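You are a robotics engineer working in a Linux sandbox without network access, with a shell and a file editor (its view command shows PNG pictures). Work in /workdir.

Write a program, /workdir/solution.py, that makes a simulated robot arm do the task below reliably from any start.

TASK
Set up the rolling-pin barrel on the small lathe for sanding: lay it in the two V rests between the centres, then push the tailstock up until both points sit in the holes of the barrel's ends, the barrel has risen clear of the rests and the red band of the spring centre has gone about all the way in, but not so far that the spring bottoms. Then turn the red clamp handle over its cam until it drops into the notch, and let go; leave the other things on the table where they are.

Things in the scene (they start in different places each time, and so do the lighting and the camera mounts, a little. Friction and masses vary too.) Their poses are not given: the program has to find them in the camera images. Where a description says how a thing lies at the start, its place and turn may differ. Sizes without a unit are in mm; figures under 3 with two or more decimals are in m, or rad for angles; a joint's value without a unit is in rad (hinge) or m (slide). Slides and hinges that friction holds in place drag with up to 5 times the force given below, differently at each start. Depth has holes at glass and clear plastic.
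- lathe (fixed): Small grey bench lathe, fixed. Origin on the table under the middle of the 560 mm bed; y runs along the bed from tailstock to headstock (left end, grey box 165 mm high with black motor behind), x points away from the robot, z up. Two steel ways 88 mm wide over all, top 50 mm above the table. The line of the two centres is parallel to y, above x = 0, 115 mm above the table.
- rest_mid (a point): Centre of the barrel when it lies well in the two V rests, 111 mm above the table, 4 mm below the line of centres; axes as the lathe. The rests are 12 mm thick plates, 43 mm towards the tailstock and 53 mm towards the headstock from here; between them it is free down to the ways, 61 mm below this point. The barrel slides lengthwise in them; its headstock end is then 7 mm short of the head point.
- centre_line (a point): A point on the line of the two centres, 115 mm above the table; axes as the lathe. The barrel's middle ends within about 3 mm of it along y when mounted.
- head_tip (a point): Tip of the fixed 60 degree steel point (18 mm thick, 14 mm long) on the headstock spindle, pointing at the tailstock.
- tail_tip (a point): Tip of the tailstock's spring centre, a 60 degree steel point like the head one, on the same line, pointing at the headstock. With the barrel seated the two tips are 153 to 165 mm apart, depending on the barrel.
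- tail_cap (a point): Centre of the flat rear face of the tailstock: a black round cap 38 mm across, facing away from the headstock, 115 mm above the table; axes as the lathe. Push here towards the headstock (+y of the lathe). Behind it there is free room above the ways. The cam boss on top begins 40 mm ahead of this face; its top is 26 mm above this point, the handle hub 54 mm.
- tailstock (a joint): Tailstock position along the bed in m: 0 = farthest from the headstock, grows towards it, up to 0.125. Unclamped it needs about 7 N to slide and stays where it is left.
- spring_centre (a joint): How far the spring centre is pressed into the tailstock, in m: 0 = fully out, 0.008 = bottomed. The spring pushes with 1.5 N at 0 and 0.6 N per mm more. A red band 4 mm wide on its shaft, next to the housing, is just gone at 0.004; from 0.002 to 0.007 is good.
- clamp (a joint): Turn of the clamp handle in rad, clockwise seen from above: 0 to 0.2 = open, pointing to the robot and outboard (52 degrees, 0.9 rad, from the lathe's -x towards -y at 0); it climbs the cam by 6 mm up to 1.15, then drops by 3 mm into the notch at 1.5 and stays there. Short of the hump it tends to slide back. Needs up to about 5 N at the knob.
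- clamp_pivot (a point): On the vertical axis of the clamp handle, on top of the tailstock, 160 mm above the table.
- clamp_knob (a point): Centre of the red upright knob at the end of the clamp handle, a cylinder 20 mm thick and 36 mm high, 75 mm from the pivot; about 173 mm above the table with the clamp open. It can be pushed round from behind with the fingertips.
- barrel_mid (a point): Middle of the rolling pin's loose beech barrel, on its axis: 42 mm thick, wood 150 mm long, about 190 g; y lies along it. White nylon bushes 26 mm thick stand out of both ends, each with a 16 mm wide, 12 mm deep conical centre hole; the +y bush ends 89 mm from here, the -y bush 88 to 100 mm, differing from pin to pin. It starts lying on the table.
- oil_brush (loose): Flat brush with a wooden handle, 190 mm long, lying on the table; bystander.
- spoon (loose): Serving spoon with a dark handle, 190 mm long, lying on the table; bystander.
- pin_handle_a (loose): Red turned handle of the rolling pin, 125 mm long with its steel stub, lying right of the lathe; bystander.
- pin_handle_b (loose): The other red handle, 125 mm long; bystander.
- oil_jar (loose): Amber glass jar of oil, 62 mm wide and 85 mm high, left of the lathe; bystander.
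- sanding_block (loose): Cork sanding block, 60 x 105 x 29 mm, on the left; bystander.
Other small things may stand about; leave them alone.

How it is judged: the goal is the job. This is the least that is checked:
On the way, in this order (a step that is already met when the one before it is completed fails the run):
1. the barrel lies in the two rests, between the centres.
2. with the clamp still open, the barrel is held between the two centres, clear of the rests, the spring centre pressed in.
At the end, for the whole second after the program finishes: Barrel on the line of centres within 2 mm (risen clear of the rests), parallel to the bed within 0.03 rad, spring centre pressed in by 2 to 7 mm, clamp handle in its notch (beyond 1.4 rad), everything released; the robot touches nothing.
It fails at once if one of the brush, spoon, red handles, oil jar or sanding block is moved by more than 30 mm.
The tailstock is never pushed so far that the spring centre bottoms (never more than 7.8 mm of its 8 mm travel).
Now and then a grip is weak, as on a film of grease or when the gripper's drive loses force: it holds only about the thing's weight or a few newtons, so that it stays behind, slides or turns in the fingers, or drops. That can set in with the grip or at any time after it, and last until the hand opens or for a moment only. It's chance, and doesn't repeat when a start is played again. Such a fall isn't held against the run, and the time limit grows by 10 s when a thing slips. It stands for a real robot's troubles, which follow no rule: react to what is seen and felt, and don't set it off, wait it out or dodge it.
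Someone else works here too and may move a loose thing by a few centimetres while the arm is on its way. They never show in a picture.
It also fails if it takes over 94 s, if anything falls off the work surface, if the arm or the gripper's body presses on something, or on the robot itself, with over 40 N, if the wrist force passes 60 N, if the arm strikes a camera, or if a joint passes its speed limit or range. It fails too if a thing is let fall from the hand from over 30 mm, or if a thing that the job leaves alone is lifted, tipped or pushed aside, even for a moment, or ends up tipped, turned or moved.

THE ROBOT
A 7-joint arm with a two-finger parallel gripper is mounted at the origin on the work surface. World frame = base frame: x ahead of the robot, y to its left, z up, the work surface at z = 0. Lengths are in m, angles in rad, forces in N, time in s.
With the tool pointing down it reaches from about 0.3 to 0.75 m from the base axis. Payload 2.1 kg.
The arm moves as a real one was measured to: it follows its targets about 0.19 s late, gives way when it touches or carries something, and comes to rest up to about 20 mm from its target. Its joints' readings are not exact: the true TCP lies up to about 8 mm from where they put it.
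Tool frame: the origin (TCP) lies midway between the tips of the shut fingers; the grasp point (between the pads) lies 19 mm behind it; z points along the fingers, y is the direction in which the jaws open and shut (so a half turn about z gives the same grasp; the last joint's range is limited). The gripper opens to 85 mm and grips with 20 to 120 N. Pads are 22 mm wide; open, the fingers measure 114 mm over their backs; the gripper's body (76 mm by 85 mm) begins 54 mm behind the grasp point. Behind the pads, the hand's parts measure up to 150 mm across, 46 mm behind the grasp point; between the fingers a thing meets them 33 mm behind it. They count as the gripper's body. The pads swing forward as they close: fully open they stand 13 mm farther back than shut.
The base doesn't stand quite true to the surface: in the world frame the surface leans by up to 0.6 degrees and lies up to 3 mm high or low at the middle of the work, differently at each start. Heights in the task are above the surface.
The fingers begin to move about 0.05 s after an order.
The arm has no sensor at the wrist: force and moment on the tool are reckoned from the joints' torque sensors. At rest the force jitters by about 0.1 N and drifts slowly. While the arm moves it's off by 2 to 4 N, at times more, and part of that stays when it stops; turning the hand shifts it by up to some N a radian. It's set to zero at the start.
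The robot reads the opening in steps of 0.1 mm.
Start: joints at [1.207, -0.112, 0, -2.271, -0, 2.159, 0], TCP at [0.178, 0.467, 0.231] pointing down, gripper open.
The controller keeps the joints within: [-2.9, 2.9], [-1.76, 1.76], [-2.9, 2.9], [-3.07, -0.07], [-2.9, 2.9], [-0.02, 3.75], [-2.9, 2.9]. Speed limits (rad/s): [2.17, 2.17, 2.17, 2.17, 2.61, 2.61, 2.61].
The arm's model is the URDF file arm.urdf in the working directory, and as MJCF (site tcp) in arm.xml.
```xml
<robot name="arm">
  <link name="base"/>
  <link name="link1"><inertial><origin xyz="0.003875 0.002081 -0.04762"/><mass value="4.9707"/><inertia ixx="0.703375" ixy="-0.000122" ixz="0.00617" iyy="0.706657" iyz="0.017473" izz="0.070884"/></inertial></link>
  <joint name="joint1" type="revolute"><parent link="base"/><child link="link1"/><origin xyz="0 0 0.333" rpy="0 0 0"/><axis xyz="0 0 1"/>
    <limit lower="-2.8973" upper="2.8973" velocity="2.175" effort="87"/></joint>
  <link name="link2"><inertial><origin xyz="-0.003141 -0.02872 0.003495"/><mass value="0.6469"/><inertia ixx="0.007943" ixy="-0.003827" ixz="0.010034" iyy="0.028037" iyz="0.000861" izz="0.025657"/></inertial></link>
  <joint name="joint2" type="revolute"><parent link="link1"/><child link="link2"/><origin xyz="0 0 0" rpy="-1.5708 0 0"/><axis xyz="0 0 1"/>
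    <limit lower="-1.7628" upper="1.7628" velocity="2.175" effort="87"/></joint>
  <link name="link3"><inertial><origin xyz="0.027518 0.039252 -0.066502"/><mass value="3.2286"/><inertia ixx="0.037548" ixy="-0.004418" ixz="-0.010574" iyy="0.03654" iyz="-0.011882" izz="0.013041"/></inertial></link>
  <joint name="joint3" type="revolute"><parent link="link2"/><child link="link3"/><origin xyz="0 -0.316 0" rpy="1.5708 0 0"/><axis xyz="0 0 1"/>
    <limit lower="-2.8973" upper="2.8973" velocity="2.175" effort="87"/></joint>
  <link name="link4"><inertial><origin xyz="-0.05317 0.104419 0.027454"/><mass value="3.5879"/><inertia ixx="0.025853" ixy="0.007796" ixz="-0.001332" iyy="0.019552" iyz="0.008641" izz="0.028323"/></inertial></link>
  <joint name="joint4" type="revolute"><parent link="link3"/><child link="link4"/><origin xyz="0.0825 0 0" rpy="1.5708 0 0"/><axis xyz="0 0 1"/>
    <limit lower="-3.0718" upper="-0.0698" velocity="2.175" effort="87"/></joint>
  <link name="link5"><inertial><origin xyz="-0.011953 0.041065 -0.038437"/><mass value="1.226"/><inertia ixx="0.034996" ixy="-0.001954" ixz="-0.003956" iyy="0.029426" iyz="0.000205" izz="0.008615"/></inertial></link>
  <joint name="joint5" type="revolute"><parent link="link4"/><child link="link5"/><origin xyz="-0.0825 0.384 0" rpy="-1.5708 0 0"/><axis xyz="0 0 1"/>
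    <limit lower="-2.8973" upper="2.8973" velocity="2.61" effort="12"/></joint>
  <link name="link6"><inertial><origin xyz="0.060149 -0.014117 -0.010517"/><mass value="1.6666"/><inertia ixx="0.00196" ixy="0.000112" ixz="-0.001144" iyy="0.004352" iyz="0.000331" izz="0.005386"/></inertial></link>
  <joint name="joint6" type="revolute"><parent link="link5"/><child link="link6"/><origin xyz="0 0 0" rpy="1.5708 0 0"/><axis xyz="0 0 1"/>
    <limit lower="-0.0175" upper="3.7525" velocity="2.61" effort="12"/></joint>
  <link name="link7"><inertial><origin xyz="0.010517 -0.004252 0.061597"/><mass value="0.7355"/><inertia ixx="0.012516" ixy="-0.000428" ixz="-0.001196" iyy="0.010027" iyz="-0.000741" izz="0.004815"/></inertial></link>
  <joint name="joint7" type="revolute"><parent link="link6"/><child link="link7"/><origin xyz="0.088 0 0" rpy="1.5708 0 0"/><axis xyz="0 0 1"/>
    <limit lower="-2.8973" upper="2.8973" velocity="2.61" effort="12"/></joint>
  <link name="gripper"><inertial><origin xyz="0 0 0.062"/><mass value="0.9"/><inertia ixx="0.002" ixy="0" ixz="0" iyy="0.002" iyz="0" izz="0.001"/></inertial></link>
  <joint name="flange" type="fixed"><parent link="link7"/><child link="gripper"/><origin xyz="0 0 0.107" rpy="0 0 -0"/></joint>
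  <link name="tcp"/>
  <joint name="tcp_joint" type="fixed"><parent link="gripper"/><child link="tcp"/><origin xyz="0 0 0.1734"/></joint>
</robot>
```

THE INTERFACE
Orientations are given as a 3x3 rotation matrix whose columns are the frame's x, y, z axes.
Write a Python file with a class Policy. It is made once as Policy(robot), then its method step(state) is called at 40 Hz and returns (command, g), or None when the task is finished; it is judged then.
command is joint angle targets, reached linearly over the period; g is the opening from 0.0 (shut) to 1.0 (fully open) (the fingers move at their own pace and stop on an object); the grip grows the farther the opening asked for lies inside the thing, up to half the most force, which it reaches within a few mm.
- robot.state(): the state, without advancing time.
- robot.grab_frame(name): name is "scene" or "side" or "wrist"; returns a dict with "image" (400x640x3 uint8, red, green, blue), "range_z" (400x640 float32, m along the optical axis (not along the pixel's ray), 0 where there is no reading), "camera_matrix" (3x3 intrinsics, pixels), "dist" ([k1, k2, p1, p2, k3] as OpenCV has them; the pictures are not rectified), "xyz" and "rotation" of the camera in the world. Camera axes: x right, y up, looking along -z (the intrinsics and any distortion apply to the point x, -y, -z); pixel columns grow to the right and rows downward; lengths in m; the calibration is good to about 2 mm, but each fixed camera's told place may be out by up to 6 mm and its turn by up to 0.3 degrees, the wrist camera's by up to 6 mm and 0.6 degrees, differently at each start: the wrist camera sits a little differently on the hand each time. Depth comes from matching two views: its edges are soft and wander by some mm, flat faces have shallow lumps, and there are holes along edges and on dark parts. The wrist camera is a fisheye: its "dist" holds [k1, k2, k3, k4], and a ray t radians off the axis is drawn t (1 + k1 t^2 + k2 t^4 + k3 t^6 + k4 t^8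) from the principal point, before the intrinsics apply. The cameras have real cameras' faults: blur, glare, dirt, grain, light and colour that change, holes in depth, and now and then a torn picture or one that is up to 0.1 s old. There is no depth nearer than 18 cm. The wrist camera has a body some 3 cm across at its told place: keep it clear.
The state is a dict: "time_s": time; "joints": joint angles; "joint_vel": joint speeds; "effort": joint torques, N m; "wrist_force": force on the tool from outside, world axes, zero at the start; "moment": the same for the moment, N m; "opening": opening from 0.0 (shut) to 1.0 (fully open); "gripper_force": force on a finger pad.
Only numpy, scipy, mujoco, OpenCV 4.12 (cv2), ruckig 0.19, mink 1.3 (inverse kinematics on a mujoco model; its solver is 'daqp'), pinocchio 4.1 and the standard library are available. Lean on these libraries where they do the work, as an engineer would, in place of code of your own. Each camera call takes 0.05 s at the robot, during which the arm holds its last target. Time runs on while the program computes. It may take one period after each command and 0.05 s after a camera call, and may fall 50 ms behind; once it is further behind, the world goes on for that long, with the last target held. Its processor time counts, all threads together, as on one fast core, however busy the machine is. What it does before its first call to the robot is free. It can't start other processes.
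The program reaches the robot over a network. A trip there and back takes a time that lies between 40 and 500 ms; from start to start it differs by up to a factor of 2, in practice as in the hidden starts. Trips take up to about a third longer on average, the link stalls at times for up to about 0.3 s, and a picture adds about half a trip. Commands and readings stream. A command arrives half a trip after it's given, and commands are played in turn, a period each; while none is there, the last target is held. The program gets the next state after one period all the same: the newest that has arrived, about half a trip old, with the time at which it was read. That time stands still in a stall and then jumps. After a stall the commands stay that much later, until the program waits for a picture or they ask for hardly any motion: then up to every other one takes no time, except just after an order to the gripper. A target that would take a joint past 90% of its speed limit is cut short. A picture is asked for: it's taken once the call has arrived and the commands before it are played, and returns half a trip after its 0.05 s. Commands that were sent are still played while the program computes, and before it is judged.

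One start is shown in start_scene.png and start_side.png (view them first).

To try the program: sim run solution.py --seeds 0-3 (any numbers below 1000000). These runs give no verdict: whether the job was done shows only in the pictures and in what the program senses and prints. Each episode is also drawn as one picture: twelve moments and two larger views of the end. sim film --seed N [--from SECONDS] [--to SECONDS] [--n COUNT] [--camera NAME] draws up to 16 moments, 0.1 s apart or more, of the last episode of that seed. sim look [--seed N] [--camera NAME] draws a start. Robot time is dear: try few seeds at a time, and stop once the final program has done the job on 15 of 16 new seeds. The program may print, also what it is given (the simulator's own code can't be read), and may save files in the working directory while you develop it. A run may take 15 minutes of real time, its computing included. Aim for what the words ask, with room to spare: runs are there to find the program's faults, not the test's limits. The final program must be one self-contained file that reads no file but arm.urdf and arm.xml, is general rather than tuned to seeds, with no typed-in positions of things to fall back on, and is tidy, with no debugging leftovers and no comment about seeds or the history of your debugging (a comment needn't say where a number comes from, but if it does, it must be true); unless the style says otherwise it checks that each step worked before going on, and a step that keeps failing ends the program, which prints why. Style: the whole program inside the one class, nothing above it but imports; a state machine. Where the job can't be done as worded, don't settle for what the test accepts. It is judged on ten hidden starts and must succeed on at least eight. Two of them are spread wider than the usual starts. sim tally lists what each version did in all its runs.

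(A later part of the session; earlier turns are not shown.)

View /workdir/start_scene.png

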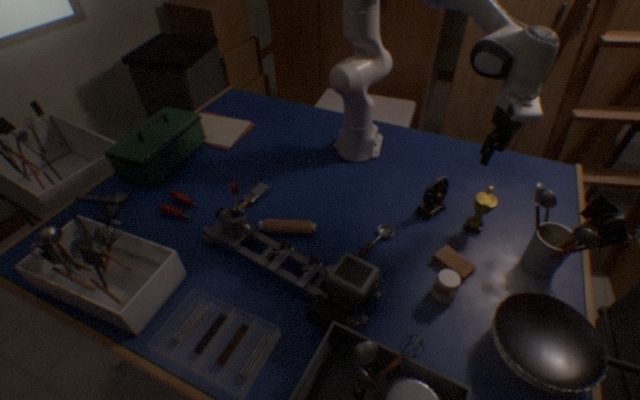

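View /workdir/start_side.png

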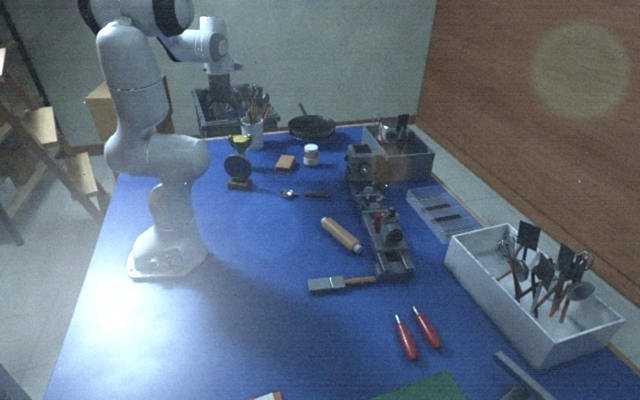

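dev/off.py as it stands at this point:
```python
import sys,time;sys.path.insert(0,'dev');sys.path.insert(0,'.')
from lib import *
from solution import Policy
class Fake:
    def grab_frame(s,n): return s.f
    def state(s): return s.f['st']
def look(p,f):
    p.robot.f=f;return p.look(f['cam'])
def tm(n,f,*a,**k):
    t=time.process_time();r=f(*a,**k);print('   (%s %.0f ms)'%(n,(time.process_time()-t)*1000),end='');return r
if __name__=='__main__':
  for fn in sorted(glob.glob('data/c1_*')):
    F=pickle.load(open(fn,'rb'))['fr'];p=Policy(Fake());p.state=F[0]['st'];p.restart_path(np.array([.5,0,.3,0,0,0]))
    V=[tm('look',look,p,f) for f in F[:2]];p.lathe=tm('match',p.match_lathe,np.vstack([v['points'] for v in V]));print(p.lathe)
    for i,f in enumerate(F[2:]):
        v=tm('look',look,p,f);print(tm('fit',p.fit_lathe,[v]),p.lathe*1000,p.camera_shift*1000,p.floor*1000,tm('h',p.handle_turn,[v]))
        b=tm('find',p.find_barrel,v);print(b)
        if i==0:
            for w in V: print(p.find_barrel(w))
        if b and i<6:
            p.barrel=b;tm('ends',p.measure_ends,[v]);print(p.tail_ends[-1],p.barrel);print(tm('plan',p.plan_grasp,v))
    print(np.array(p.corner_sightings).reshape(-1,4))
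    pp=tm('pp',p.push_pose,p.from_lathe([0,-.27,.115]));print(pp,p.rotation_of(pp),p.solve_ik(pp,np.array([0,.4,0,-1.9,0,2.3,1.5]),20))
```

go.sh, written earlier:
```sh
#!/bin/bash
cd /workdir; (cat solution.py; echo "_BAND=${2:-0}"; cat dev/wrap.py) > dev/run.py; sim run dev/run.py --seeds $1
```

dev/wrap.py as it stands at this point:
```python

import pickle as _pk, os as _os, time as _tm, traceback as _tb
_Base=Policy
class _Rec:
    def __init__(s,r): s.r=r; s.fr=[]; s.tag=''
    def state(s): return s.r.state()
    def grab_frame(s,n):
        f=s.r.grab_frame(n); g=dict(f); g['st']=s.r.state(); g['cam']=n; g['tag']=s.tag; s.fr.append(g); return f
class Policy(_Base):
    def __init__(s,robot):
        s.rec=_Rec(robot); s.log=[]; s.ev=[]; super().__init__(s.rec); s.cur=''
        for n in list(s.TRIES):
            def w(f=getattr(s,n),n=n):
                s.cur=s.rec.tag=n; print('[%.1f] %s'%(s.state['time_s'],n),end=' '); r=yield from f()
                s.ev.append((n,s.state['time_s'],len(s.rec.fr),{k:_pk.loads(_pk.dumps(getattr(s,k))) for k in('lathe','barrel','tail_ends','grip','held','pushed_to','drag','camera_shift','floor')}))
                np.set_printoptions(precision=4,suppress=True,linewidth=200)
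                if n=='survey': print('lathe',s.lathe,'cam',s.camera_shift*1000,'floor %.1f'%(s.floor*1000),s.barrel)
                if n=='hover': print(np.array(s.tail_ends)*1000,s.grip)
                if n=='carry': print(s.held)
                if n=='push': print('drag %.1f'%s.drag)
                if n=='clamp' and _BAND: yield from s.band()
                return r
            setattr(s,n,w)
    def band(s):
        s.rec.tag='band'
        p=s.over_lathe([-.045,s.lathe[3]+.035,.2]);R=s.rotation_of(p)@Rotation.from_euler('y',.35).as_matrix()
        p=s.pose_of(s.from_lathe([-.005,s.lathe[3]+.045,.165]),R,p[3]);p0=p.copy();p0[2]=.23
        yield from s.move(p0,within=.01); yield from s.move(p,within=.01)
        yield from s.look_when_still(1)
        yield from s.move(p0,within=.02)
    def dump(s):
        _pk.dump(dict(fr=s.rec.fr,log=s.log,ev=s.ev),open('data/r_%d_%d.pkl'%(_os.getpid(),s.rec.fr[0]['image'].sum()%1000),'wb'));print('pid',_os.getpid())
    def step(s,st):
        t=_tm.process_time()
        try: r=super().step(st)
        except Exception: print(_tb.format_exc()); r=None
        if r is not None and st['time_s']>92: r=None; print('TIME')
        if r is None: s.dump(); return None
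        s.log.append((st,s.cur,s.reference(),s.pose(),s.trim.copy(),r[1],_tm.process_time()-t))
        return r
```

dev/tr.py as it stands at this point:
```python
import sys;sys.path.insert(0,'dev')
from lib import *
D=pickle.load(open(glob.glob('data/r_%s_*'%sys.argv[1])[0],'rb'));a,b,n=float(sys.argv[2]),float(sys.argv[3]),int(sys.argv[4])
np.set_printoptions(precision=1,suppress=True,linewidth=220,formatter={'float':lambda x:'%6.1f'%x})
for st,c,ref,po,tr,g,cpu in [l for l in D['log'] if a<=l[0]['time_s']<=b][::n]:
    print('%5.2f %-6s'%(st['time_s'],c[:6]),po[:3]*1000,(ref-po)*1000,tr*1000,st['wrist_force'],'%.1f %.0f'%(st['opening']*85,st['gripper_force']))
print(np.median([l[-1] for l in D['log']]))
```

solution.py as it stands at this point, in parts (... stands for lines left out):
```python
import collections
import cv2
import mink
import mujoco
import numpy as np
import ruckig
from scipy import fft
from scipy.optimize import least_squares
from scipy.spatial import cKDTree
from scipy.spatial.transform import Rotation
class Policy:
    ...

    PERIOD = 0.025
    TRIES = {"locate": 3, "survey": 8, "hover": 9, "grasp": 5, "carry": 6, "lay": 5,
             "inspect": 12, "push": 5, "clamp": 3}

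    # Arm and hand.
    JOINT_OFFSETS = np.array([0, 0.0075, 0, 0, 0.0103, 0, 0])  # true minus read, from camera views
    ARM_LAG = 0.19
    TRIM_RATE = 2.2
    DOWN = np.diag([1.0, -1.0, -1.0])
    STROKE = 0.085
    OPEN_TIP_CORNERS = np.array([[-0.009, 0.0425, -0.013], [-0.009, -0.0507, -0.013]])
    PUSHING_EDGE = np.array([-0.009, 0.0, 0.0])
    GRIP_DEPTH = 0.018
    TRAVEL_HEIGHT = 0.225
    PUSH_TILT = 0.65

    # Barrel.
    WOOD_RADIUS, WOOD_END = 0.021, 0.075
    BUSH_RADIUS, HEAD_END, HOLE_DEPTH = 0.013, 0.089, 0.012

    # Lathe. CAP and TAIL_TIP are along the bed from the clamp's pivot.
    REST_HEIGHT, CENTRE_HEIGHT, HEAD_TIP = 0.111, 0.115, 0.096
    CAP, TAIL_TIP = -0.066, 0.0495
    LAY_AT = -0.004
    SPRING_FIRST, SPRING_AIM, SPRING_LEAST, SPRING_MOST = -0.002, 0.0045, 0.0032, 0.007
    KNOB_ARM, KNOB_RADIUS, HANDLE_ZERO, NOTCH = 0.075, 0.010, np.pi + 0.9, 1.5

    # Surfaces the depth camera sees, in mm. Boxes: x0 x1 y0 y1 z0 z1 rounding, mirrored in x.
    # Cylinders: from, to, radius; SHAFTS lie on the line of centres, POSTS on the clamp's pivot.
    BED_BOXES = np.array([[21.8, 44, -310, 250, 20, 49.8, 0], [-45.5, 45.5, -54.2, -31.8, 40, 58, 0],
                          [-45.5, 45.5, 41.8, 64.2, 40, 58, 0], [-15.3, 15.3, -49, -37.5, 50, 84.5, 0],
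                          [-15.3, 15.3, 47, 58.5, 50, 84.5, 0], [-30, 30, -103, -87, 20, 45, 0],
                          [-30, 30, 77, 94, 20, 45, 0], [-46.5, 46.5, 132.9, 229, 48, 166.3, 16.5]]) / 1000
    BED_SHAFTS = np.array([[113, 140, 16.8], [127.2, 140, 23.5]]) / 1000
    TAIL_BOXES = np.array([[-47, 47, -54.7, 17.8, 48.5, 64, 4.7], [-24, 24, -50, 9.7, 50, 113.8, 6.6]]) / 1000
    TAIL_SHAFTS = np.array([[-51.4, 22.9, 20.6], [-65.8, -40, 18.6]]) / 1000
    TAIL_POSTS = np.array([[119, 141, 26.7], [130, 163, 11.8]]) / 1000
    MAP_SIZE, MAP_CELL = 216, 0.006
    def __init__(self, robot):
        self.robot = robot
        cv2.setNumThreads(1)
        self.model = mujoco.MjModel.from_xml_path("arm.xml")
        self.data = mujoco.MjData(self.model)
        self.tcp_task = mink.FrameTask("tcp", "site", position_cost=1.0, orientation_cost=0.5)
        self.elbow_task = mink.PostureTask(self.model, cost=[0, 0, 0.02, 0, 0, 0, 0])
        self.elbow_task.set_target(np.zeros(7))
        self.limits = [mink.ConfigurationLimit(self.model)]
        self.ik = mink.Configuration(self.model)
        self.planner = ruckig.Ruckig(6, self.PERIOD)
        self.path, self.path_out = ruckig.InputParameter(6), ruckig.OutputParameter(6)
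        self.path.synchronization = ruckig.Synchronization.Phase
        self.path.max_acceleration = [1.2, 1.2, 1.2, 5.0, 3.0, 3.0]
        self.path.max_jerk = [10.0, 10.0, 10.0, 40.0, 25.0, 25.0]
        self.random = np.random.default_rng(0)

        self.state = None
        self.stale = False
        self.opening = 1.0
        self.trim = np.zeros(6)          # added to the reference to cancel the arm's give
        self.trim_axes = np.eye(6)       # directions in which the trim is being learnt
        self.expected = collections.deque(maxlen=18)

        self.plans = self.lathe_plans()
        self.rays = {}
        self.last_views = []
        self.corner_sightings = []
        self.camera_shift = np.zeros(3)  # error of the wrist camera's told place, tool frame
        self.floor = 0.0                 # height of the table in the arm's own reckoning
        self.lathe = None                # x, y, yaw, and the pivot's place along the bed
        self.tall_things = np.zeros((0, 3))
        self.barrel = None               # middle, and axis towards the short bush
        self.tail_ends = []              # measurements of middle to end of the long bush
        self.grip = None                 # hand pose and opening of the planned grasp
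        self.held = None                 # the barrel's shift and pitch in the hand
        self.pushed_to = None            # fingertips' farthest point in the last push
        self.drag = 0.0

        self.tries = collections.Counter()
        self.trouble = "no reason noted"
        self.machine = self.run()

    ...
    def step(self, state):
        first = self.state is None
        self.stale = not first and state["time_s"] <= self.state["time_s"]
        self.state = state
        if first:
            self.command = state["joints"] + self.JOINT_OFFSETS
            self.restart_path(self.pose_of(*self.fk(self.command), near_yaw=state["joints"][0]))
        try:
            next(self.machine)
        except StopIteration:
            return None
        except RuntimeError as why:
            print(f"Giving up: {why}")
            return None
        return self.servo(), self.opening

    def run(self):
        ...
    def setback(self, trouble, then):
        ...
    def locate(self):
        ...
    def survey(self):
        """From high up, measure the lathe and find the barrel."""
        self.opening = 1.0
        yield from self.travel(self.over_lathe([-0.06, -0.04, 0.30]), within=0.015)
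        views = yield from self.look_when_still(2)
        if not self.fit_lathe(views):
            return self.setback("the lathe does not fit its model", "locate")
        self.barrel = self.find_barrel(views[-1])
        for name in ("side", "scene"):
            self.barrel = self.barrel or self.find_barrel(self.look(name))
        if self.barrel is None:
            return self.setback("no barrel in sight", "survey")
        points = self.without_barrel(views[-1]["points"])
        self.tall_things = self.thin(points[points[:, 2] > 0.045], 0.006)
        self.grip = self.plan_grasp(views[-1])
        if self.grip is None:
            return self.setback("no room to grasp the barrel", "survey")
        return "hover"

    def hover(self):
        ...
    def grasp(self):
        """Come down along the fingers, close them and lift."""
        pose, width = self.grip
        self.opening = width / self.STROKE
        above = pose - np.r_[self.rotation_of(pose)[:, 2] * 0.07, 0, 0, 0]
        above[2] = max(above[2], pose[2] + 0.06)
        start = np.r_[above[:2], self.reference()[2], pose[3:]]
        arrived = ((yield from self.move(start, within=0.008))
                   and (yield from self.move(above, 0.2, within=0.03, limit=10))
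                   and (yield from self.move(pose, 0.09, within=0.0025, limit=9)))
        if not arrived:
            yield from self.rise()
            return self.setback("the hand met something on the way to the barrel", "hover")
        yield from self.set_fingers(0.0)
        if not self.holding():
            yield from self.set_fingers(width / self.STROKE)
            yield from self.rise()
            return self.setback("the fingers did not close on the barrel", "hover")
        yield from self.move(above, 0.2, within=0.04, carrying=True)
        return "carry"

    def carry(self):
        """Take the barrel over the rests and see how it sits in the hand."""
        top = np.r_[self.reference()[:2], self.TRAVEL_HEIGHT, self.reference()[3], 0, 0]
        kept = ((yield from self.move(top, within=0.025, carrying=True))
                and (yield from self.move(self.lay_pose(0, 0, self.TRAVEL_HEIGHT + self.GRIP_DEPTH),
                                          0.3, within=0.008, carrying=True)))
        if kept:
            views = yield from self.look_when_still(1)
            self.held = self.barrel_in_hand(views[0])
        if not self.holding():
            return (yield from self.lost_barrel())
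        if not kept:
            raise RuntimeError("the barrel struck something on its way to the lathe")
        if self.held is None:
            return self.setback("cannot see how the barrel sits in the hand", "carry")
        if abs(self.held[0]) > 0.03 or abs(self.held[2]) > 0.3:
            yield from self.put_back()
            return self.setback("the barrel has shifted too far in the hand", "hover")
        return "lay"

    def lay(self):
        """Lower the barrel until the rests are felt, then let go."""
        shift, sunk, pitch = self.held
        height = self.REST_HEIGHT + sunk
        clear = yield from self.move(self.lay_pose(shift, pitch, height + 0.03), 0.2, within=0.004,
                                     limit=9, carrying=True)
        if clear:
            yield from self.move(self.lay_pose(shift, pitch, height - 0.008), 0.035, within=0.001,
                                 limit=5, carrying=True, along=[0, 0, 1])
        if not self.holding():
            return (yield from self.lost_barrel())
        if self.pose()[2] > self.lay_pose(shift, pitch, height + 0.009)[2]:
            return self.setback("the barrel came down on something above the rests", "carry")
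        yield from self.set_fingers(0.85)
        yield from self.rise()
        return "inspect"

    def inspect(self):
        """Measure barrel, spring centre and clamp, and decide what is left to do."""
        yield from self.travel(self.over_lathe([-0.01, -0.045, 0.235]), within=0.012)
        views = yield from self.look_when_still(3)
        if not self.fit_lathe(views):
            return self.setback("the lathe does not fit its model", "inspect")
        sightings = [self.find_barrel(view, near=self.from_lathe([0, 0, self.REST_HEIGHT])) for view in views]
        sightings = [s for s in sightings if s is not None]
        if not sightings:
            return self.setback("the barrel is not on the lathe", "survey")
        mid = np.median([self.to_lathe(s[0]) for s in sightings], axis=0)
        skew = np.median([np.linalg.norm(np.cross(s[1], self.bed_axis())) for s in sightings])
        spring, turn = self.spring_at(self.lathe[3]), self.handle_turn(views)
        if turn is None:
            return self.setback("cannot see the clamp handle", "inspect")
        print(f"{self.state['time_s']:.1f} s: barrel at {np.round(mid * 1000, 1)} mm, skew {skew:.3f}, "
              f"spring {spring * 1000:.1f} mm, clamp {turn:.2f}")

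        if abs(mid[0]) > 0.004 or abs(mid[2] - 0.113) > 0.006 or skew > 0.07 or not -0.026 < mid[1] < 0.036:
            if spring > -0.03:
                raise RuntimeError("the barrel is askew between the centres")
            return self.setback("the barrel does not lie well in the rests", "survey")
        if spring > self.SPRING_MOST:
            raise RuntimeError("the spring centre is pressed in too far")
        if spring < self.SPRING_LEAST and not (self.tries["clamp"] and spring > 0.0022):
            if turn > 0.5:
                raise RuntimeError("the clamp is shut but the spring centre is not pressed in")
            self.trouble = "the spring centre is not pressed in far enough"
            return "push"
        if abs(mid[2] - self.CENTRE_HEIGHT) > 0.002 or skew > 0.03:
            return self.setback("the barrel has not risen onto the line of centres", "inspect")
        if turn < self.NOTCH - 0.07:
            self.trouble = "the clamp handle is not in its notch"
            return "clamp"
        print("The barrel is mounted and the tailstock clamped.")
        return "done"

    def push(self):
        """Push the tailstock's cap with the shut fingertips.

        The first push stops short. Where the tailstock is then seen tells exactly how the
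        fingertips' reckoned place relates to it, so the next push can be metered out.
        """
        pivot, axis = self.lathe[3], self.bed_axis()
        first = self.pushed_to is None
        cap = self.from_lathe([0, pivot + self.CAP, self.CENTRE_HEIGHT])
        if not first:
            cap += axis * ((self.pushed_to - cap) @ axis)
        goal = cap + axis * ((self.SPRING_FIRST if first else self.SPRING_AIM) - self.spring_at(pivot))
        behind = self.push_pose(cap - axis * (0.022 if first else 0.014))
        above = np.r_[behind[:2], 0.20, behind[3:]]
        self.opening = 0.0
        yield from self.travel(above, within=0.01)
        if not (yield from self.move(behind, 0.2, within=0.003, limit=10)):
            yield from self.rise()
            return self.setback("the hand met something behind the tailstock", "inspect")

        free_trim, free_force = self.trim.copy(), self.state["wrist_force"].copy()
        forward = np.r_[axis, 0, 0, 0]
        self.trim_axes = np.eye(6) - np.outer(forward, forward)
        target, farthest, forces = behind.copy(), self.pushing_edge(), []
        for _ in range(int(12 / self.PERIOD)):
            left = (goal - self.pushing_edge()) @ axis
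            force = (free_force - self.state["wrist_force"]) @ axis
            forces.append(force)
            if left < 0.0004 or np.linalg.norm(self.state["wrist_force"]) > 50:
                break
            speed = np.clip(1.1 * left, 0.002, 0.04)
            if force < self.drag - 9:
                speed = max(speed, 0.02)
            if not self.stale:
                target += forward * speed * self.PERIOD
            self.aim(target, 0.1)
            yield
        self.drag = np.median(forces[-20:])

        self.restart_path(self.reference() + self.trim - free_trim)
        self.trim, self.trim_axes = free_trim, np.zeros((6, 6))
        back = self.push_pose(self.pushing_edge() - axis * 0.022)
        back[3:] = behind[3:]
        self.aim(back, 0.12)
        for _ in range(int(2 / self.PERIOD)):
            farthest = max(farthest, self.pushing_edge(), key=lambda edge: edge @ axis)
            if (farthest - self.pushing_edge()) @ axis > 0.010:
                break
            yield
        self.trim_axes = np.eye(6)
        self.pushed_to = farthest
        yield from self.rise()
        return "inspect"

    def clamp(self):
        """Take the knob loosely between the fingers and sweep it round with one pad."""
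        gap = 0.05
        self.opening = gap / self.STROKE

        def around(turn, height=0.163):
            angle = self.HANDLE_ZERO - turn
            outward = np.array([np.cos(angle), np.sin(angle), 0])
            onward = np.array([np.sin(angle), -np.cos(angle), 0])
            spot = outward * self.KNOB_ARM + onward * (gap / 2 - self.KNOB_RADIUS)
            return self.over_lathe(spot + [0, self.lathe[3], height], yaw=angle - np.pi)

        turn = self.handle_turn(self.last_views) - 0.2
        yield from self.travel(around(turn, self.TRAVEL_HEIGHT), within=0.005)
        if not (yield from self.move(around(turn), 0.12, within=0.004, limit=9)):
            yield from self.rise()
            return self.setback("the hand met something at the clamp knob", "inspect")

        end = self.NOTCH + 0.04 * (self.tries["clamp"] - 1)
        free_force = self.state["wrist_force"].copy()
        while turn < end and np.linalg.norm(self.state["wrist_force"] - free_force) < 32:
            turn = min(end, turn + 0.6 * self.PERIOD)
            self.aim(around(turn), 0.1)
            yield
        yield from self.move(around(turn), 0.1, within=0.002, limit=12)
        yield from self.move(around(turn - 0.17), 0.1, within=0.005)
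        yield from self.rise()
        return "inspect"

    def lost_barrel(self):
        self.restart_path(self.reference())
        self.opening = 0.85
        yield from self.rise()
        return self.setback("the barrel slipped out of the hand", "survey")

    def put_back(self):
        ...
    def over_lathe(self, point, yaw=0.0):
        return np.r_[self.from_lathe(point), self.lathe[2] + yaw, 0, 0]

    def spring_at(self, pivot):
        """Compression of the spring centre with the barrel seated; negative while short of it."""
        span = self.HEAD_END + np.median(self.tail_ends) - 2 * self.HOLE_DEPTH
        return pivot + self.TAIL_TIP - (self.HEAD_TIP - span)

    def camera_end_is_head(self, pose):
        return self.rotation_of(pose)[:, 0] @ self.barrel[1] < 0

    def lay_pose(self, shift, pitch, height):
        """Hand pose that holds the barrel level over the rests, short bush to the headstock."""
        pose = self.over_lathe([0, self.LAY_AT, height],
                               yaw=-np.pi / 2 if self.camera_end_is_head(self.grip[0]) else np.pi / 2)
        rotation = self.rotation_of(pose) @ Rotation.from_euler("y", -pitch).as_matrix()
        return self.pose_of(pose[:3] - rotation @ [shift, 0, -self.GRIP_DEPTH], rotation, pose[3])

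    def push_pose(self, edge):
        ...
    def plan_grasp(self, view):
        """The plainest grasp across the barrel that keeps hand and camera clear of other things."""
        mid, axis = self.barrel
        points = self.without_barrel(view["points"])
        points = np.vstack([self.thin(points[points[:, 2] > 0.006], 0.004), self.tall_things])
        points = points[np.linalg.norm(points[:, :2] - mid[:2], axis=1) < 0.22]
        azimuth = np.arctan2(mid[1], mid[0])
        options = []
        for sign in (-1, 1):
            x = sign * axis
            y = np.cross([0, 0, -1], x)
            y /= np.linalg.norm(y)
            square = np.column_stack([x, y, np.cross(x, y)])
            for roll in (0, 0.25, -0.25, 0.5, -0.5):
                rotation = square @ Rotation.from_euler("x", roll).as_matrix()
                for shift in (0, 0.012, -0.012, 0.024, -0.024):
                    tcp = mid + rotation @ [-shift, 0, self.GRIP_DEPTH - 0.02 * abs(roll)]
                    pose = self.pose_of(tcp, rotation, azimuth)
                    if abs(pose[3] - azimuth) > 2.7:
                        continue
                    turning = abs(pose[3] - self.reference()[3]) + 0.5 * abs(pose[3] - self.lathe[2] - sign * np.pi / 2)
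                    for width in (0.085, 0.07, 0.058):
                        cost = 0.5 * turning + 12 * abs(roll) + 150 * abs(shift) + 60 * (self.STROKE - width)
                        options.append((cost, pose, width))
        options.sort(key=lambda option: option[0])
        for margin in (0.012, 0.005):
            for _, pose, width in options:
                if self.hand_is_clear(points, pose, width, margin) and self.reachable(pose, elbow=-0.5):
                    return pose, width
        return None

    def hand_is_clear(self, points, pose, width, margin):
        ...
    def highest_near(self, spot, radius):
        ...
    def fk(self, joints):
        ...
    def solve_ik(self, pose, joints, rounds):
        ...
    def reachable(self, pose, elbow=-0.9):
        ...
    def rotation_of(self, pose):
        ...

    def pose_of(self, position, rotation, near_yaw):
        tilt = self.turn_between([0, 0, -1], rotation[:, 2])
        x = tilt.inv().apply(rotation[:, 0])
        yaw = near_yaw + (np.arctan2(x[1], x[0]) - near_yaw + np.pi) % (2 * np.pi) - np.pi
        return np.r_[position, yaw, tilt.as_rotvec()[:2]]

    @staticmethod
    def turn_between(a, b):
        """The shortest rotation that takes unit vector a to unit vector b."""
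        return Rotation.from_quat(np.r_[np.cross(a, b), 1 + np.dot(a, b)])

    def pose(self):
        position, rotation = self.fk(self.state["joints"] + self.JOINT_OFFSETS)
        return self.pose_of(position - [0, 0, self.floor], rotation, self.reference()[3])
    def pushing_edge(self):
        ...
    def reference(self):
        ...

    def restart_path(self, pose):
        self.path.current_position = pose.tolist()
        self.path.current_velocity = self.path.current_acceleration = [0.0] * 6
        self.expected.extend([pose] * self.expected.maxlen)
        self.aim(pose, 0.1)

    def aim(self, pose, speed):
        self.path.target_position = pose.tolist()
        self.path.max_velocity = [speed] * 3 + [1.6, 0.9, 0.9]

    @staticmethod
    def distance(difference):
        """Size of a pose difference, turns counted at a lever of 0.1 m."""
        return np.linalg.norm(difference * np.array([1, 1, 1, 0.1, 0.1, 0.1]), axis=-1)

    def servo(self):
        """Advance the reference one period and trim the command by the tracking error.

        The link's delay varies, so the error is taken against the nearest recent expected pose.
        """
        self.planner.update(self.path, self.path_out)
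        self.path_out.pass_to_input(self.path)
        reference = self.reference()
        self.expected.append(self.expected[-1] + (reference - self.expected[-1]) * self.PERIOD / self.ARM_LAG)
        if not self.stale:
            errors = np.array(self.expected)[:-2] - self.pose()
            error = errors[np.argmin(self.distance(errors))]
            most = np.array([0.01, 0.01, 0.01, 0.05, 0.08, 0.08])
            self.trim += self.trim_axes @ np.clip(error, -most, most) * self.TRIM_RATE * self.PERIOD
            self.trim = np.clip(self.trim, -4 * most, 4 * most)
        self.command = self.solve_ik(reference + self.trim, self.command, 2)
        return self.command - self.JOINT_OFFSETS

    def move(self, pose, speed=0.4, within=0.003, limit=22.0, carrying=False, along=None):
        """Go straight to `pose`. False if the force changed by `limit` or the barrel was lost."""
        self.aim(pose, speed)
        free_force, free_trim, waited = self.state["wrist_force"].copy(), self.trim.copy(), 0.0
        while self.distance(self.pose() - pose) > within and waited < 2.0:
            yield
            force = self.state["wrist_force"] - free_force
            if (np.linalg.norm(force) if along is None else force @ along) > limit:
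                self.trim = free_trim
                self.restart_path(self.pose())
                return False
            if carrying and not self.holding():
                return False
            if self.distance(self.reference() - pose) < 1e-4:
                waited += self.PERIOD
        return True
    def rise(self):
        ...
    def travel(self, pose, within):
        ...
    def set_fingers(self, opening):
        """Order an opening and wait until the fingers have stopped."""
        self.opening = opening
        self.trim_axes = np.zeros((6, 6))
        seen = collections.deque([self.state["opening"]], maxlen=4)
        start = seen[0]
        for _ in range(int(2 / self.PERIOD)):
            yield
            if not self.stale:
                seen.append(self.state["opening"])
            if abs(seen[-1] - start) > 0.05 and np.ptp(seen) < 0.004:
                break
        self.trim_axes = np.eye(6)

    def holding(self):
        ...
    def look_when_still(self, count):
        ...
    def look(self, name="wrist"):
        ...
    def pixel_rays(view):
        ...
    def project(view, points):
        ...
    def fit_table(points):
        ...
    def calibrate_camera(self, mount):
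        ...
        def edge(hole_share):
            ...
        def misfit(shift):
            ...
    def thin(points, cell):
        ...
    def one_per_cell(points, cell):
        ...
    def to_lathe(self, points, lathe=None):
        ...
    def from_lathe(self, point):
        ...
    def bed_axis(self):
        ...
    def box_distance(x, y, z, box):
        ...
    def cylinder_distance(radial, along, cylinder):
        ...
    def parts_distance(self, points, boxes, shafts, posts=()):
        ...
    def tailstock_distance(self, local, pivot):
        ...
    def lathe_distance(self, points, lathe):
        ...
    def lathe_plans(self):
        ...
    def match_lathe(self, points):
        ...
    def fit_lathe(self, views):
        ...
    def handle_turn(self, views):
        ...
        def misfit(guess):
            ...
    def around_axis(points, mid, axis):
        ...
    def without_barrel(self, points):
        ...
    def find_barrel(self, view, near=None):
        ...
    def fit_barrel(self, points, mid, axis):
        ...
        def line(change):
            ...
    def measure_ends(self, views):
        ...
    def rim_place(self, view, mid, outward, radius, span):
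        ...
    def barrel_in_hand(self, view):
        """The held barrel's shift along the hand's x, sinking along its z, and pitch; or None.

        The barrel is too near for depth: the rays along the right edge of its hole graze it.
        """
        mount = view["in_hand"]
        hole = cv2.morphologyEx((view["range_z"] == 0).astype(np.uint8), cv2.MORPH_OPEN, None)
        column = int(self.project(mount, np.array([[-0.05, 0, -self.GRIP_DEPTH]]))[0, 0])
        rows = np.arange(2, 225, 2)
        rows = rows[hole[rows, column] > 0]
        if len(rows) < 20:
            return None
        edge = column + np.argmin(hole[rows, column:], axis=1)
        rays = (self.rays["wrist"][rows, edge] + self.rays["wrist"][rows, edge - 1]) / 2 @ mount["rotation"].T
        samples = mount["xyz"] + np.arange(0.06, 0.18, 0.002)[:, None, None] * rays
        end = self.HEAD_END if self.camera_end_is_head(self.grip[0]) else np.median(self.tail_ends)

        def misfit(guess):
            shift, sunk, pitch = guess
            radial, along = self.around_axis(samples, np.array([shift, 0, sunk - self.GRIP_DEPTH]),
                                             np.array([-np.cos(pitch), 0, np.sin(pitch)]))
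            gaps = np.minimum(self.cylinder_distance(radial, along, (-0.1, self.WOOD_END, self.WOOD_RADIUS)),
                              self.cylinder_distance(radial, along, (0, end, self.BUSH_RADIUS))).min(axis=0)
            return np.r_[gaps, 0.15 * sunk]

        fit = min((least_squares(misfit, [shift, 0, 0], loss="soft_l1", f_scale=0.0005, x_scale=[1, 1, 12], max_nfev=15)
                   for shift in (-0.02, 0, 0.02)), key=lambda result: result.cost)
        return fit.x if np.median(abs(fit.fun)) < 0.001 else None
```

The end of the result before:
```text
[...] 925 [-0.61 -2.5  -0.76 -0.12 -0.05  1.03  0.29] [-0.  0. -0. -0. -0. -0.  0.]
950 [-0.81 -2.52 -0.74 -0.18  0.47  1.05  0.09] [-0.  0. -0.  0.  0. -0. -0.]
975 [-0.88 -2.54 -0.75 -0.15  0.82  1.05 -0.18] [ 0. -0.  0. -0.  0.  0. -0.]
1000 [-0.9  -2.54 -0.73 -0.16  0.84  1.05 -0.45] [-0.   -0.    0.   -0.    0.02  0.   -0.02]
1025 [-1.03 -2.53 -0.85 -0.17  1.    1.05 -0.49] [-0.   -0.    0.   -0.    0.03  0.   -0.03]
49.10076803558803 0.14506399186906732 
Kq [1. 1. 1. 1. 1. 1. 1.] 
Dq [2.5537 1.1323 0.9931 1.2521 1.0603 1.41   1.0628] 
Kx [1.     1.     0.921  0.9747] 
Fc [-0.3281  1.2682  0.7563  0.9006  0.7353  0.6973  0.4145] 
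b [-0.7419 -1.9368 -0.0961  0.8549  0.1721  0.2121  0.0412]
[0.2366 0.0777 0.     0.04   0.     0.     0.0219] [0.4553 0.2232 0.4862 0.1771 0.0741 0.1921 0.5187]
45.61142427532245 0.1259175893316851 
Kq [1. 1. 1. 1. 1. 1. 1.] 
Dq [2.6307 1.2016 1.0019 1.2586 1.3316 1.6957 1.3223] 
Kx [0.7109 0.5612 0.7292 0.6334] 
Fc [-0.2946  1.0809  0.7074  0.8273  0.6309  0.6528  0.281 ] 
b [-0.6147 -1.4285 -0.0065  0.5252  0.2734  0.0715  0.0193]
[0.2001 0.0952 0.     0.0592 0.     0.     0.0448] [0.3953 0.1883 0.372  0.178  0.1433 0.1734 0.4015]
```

```bash
cd /workdir; cat > dev/ed.py <<'E'
s=open('/workdir/solution.py').read()
def rep(a,b):
    global s
    assert s.count(a)==1,(s.count(a),a); s=s.replace(a,b)
def between(a,b,new):
    global s
    assert s.count(a)==1,(s.count(a),a)
    i=s.index(a); j=s.index(b,i); s=s[:i]+new+s[j:]
def save(): open('/workdir/solution.py','w').write(s)
E
python - <<'E'
import sys;sys.path.insert(0,'dev')
from ed import *
rep("""    ARM_LAG = 0.19
    TRIM_RATE = 2.2
""","""    # The arm behaves as springs and dampers in its joints and at its flange, with joint friction.
    JOINT_SPRINGS, FLANGE_SPRINGS = np.diag([40, 30, 50, 25, 35, 25, 10]), np.diag([400] * 3 + [15] * 3)
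    JOINT_DAMPERS, FLANGE_DAMPERS = np.diag([4, 6, 5, 5, 3, 2, 1]), np.diag([37] * 3 + [2] * 3)
    JOINT_FRICTION = np.array([0.7, 1.25, 0.45, 0.95, 0.75, 0.85, 0.38])
    JOINT_BIAS = np.array([-0.1, -1.95, -0.1, 0.86, 0.17, 0.1, 0.06])
    TRIM_RATE = 1.5
""")
rep("""    WOOD_RADIUS, WOOD_END""","""    WEIGHT = 1.9
    WOOD_RADIUS, WOOD_END""")
rep("-0.002, 0.0045, 0.0032, 0.007","-0.002, 0.0043, 0.0032, 0.007")
rep("""        self.trim = np.zeros(6)          # added to the reference to cancel the arm's give
""","""        self.load = np.zeros(3)          # force the hand is to exert
        self.sliding = np.zeros(7)       # direction in which each joint last moved, -1 to 1
        self.yielding = np.eye(3)        # how far the TCP gives way per newton
        self.trim = np.zeros(6)          # added to the reference to cancel what error is left
""")
rep("self.expected = collections.deque(maxlen=18)","self.recent = collections.deque(maxlen=20)")
rep("        self.expected.extend([pose] * self.expected.maxlen)\n","        self.recent.extend([pose] * self.recent.maxlen)\n")
rep("        self.drag = 0.0\n","        self.push_lead = 0.0             # how far the target ran ahead of them then\n")
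rep("""            self.command = state["joints"] + self.JOINT_OFFSETS
            self.restart_path(self.pose_of(*self.fk(self.command), near_yaw=state["joints"][0]))
""","""            self.joints = state["joints"] + self.JOINT_OFFSETS
            self.restart_path(self.pose_of(*self.fk(self.joints), near_yaw=state["joints"][0]))
""")
rep("""        self.stale = False
""","""        self.stale = False
        self.joints = None               # joint angles of the reference
        self.joint_speed = np.zeros(7)
""")
between("    def aim(","    @staticmethod\n    def distance",'''    def aim(self, pose, speed):
        here = self.reference()
        turn = pose[3] - here[3]
        swing = np.arctan2(pose[1], pose[0]) - np.arctan2(here[1], here[0])
        last_joint_share = min(1.0, (abs(turn) + 0.01) / (abs(turn - swing) + 0.01))
        self.path.target_position = pose.tolist()
        self.path.max_velocity = [speed] * 3 + [1.6 * last_joint_share, 0.9, 0.9]

''')
between("    def servo(","    def move(",'''    def servo(self):
        """Advance the reference one period and return the joint targets that make the arm follow.

        The link's delay varies, so the error is taken against the nearest recent reference.
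        """
        self.planner.update(self.path, self.path_out)
        self.path_out.pass_to_input(self.path)
        self.recent.append(self.reference())
        if not self.stale:
            errors = np.array(self.recent)[:-4] - self.pose()
            error = self.trim_axes @ errors[np.argmin(self.distance(errors))]
            most = np.array([0.008, 0.008, 0.008, 0.04, 0.06, 0.06])
            self.trim += np.clip(error, -most, most) * self.TRIM_RATE * self.PERIOD
            self.trim = np.clip(self.trim, -2 * most, 2 * most)
        joints = self.solve_ik(self.reference() + self.trim, self.joints, 2)
        change, self.joints = joints - self.joints, joints
        self.joint_speed += 0.5 * (change / self.PERIOD - self.joint_speed)
        self.sliding = np.clip(self.sliding + np.clip(change / 0.0015, -0.35, 0.35), -1, 1)

        flange = self.ik.get_frame_jacobian("gripper", "body")
        tcp = self.fk(joints)[1] @ self.ik.get_frame_jacobian("tcp", "site")[:3]
        give = np.linalg.inv(self.JOINT_SPRINGS + flange.T @ self.FLANGE_SPRINGS @ flange)
        damping = self.JOINT_DAMPERS + flange.T @ self.FLANGE_DAMPERS @ flange
        self.yielding = tcp @ give @ tcp.T
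        torque = (self.JOINT_BIAS + self.JOINT_FRICTION * self.sliding + tcp.T @ self.load
                  + 0.7 * damping @ self.joint_speed)
        return joints + give @ torque - self.JOINT_OFFSETS

''')
rep("""        yield from self.move(above, 0.2, within=0.04, carrying=True)
""","""        self.load = np.array([0, 0, self.WEIGHT])
        yield from self.move(above, 0.2, within=0.05, carrying=True)
""")
rep("""        self.opening = opening
        self.trim_axes""","""        self.opening, self.load = opening, np.zeros(3)
        self.trim_axes""")
rep("""        self.opening = 0.85
""","""        self.opening, self.load = 0.85, np.zeros(3)
""")
between("        free_trim, free_force = self.trim.copy()","    def clamp(",'''        free_trim = self.trim.copy()
        self.pushed_to = yield from self.press_forward(behind, goal)
        self.trim = free_trim
        self.aim(self.reference() - np.r_[axis * 0.018, 0, 0, 0], 0.1)
        for _ in range(int(2 / self.PERIOD)):
            self.load *= 0.75
            self.pushed_to = max(self.pushed_to, self.pushing_edge(), key=lambda edge: edge @ axis)
            if (self.pushed_to - self.pushing_edge()) @ axis > 0.008:
                break
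            yield
        self.load, self.trim_axes = np.zeros(3), np.eye(6)
        yield from self.rise()
        return "inspect"

    def press_forward(self, start, goal):
        """Advance a target along the bed, ever more slowly, until the fingertips reach `goal`.

        The arm is soft, so the target runs well ahead of the fingertips. That lead is ordered as
        a force, which keeps the hand from being bent aside.
        """
        axis = self.bed_axis()
        forward = np.r_[axis, 0, 0, 0]
        self.trim_axes = np.eye(6) - np.outer(forward, forward)
        origin = self.pushing_edge()
        target = followed = lead = 0.0
        for _ in range(int(12 / self.PERIOD)):
            left = (goal - self.pushing_edge()) @ axis
            if left < 0.0003 or np.linalg.norm(self.state["wrist_force"]) > 50:
                break
            reached = (self.pushing_edge() - origin) @ axis
            lead = target - reached
            speed = np.clip(1.7 * left, 0.004, 0.045)
            if lead < 0.85 * self.push_lead - 0.005:
                speed = max(speed, 0.045 if lead > 0.02 else 0.025)
            if not self.stale:
                target += speed * self.PERIOD
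            followed += 0.2 * max(reached - followed, 0)
            self.restart_path(start + forward * followed)
            self.load = axis * (target - followed) / (axis @ self.yielding @ axis)
            yield
        self.push_lead = lead
        self.trim_axes = np.zeros((6, 6))
        return self.pushing_edge()

''')
# in-hand
between("        rows = np.arange(2, 225, 2)","        edge = column","""        top = 222 - np.argmin(np.r_[hole[222:2:-1, column], 0])
        if top > 190:
            return None
        rows = np.arange(top + 1, 222, 2)
""")
rep("""        rays = (self.rays["wrist"][rows, edge] + self.rays["wrist"][rows, edge - 1]) / 2 @ mount["rotation"].T
        samples = mount["xyz"] + np.arange(0.06, 0.18, 0.002)[:, None, None] * rays
""","""        rays = np.vstack([self.rays["wrist"][rows, edge], self.rays["wrist"][top, column]]) @ mount["rotation"].T
        samples = mount["xyz"] + np.arange(0.06, 0.18, 0.002)[:, None, None] * rays
""")
between("            return np.r_[gaps, 0.15","        return fit.x if","""            return np.r_[gaps[:-1], 5 * min(gaps[-1], 0), 0.15 * sunk]

        rough = min(np.arange(-0.06, 0.06, 0.003), key=lambda shift: np.minimum(abs(misfit([shift, 0, 0])), 0.006).sum())
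        fit = least_squares(misfit, [rough, 0, 0], loss="soft_l1", f_scale=0.0005, x_scale=[1, 1, 12], max_nfev=20)
""")
rep("""        if abs(self.held[0]) > 0.03 or abs(self.held[2]) > 0.3:
""","""        shift, _, pitch = self.held
        if abs(pitch) > 0.3 or not self.fits_between_rests(shift, self.grip[0]):
""")
rep("""        height = self.REST_HEIGHT + sunk
""","""        pitch -= np.clip(pitch, -0.06, 0.06)
        height = self.REST_HEIGHT + sunk
""")
rep("height - 0.008), 0.035","height - 0.012), 0.035")
rep("""    def lay_pose(""","""    def fits_between_rests(self, shift, pose):
        \"\"\"Whether the fingers miss both rests when they lay down a barrel held `shift` off centre.\"\"\"
        return -0.021 < self.LAY_AT + (shift if self.camera_end_is_head(pose) else -shift) < 0.031

    def lay_pose(""")
rep("if abs(pose[3] - azimuth) > 2.7:","if abs(pose[3] - azimuth) > 2.7 or not self.fits_between_rests(1.15 * shift, pose):")
rep("""        points = self.without_barrel(views[-1]["points"])
        self.tall_things = self.thin(points[points[:, 2] > 0.045], 0.006)
""","""        points = self.without_barrel(views[-1]["points"])
        self.tall_things = self.thin(points[points[:, 2] > 0.045], 0.006)
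        if self.tries["lay"] and self.lies_well(*self.on_lathe([self.barrel])):
            return "inspect"
""")
rep("""        mid = np.median([self.to_lathe(s[0]) for s in sightings], axis=0)
        skew = np.median([np.linalg.norm(np.cross(s[1], self.bed_axis())) for s in sightings])
""","""        mid, skew = self.on_lathe(sightings)
""")
rep("""        if abs(mid[0]) > 0.004 or abs(mid[2] - 0.113) > 0.006 or skew > 0.07 or not -0.026 < mid[1] < 0.036:
""","""        if not self.lies_well(mid, skew):
""")
rep("""    def camera_end_is_head(""","""    def on_lathe(self, sightings):
        \"\"\"The barrel's middle in the lathe frame, and its angle to the bed.\"\"\"
        return (np.median([self.to_lathe(mid) for mid, _ in sightings], axis=0),
                np.median([np.linalg.norm(np.cross(axis, self.bed_axis())) for _, axis in sightings]))

    @staticmethod
    def lies_well(mid, skew):
        return abs(mid[0]) < 0.004 and -0.026 < mid[1] < 0.026 and abs(mid[2] - 0.113) < 0.006 and skew < 0.07

    def camera_end_is_head(""")
save()
w=open('dev/wrap.py').read().replace("'drag',","'push_lead',").replace("'drag %.1f'%s.drag","'lead %.1f'%(s.push_lead*1000)").replace("r[1],_tm","r[1],r[0],_tm");open('dev/wrap.py','w').write(w)
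w=open('dev/tr.py').read().replace("g,cpu","g,*_");open('dev/tr.py','w').write(w)
E
cat > dev/inh.py <<'E'
import sys;sys.path.insert(0,'dev')
from off import *
for pid in sys.argv[1:]:
    D=pickle.load(open(glob.glob('data/r_%s_*'%pid)[0],'rb'));p=Policy(Fake());p.tries['grasp']=1
    for n,t,k,e in D['ev']:
        if n=='carry' and D['fr'][k-1]['tag']=='carry':
            p.__dict__.update(e);print(tm('',p.barrel_in_hand,look(p,D['fr'][k-1])))
E
OMP_NUM_THREADS=1 python dev/inh.py 5822 5823 && dev/go.sh 1-2
```

```text
   ( 44 ms)[-0.0017 -0.0013  0.0318]
   ( 18 ms)[0. 0. 0.]
   ( 16 ms)[0. 0. 0.]
   ( 29 ms)[-0.0023 -0.0021  0.0487]
   ( 16 ms)[0. 0. 0.]
   ( 37 ms)[ 0. -0. -0.]
   ( 70 ms)[ 0.0022 -0.0023  0.038 ]
seed 1: ran (45.38 s, 1.03 s of it while the program computed)
  peaks (forces smoothed over 0.04 s; joint_speed as a share of its limit): {'wrist_N': 18.8, 'joint_speed': 0.61}
  printed:
    [0.0] locate [0.0] survey lathe [ 0.617   0.1329  0.1411 -0.1864] cam [-1.4759 -2.2708  2.6893] floor -2.1 (array([ 0.4615, -0.0505,  0.0206]), array([-0.924 , -0.3823, -0.0015]))
    [2.4] hover [88.] (array([ 0.4585, -0.0496,  0.0025,  0.3943, -0.    ,  0.0001]), 0.085)
    [4.0] grasp [7.8] carry [-0.0039 -0.0025  0.0344]
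    [10.2] lay [13.7] inspect 15.3 s: barrel at [ -0.1  -5.6 110.4] mm, skew 0.002, spring -79.9 mm, clamp 0.19
    [15.3] push lead 35.2
    [23.6] inspect 25.5 s: barrel at [ -0.2  16.  113.4] mm, skew 0.011, spring -2.4 mm, clamp 0.18
    [25.5] push lead 38.9
    [33.7] inspect 35.4 s: barrel at [ -0.3  19.4 114.3] mm, skew 0.003, spring 4.4 mm, clamp 0.18
    [35.4] clamp [42.5] inspect 43.5 s: barrel at [ -0.2  19.  114.4] mm, skew 0.003, spring 6.2 mm, clamp 1.46
    The barrel is mounted and the tailstock clamped.
    pid 9895
seed 2: stopped at 22.00 s: the program stopped with an error, or used up its computing time (22.0 s, 2.03 s of it while the program computed)
  peaks (forces smoothed over 0.04 s; joint_speed as a share of its limit): {'wrist_N': 3.22, 'joint_speed': 0.63}; upsets: ['barrel was moved 19 mm at 5.4 s']
  printed:
    Traceback (most recent call last):
      File "/workdir/dev/run.py", line 1052, in step
        if r is None: s.dump(); return None
                      ~~~~~~^^
      File "/workdir/dev/run.py", line 1046, in dump
        _pk.dump(dict(fr=s.rec.fr,log=s.log,ev=s.ev),open('data/r_%d_%d.pkl'%(_os.getpid(),s.rec.fr[0]['image'].sum()%1000),'wb'));print('pid',_os.getpid())
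        ~~~~~~~~^^^^^^^^^^^^^^^^^^^^^^^^^^^^^^^^^^^^^^^^^^^^^^^^^^^^^^^^^^^^^^^^^^^^^^^^^^^^^^^^^^^^^^^^^^^^^^^^^^^^^^^^^^^^^^^^^^
    OSError: [Errno 27] File too large
    [0.0] locate [0.0] survey lathe [ 0.6332 -0.0172 -0.1217 -0.1796] cam [-3.7955  2.443   1.1448] floor -2.1 (array([ 0.4769, -0.2632,  0.0205]), array([-0.1376, -0.9905,  0.0061]))
    [2.8] hover 5.7 s: the barrel has moved
    [] (array([ 0.496 , -0.2781,  0.0135,  1.4278, -0.0699, -0.4951]), 0.07)
    [5.7] hover 7.6 s: the barrel is not where it was
    [] (array([ 0.496 , -0.2781,  0.0135,  1.4278, -0.0699, -0.4951]), 0.07)
    [7.6] survey 10.0 s: no barrel in sight
    lathe [ 0.6333 -0.0178 -0.1212 -0.1797] cam [-3.585   2.2387  1.4726] floor -2.4 None
    [10.0] survey 10.0 s: no barrel in sight
    lathe [ 0.6334 -0.0171 -0.1212 -0.1796] cam [-3.5846  2.2448  1.4578] floor -2.4 None
    [10.0] survey 10.0 s: no barrel in sight
    lathe [ 0.6334 -0.0171 -0.1211 -0.1796] cam [-3.5907  2.2343  1.4643] floor -2.4 None
    [10.0] survey lathe [ 0.6334 -0.0171 -0.121  -0.1795] cam [-3.577   2.2473  1.4496] floor -2.4 (array([ 0.4937, -0.2738,  0.0204]), array([-0.1344, -0.9909,  0.0028]))
    [10.0] hover 15.0 s: the barrel is not where it was
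    [] (array([ 0.4975, -0.2744,  0.0134,  1.4367, -0.0697, -0.4951]), 0.07)
    [15.0] survey 17.4 s: no barrel in sight
    lathe [ 0.6334 -0.0171 -0.1216 -0.1796] cam [-3.5931  2.2416  1.5068] floor -2.5 None
    [17.4] survey 17.4 s: no barrel in sight
    lathe [ 0.6334 -0.0171 -0.1215 -0.1794] cam [-3.5866  2.2417  1.4571] floor -2.4 None
    [17.4] survey lathe [ 0.6334 -0.0172 -0.1214 -0.1796] cam [-3.5859  2.2355  1.4624] floor -2.5 (array([ 0.4937, -0.2719,  0.0204]), array([ 0.1414,  0.99  , -0.0002]))
    [17.4] hover 21.5 s: the barrel is not where it was
    [] (array([ 0.4975, -0.2724,  0.0134,  1.429 , -0.0709, -0.495 ]), 0.07)
    Giving up: step 'survey' keeps failing; last trouble: the barrel is not where it was
seed 1 drawn, picture: /workdir/pics/film_8_1.png
seed 2 drawn, picture: /workdir/pics/film_8_2.png
2 run
```

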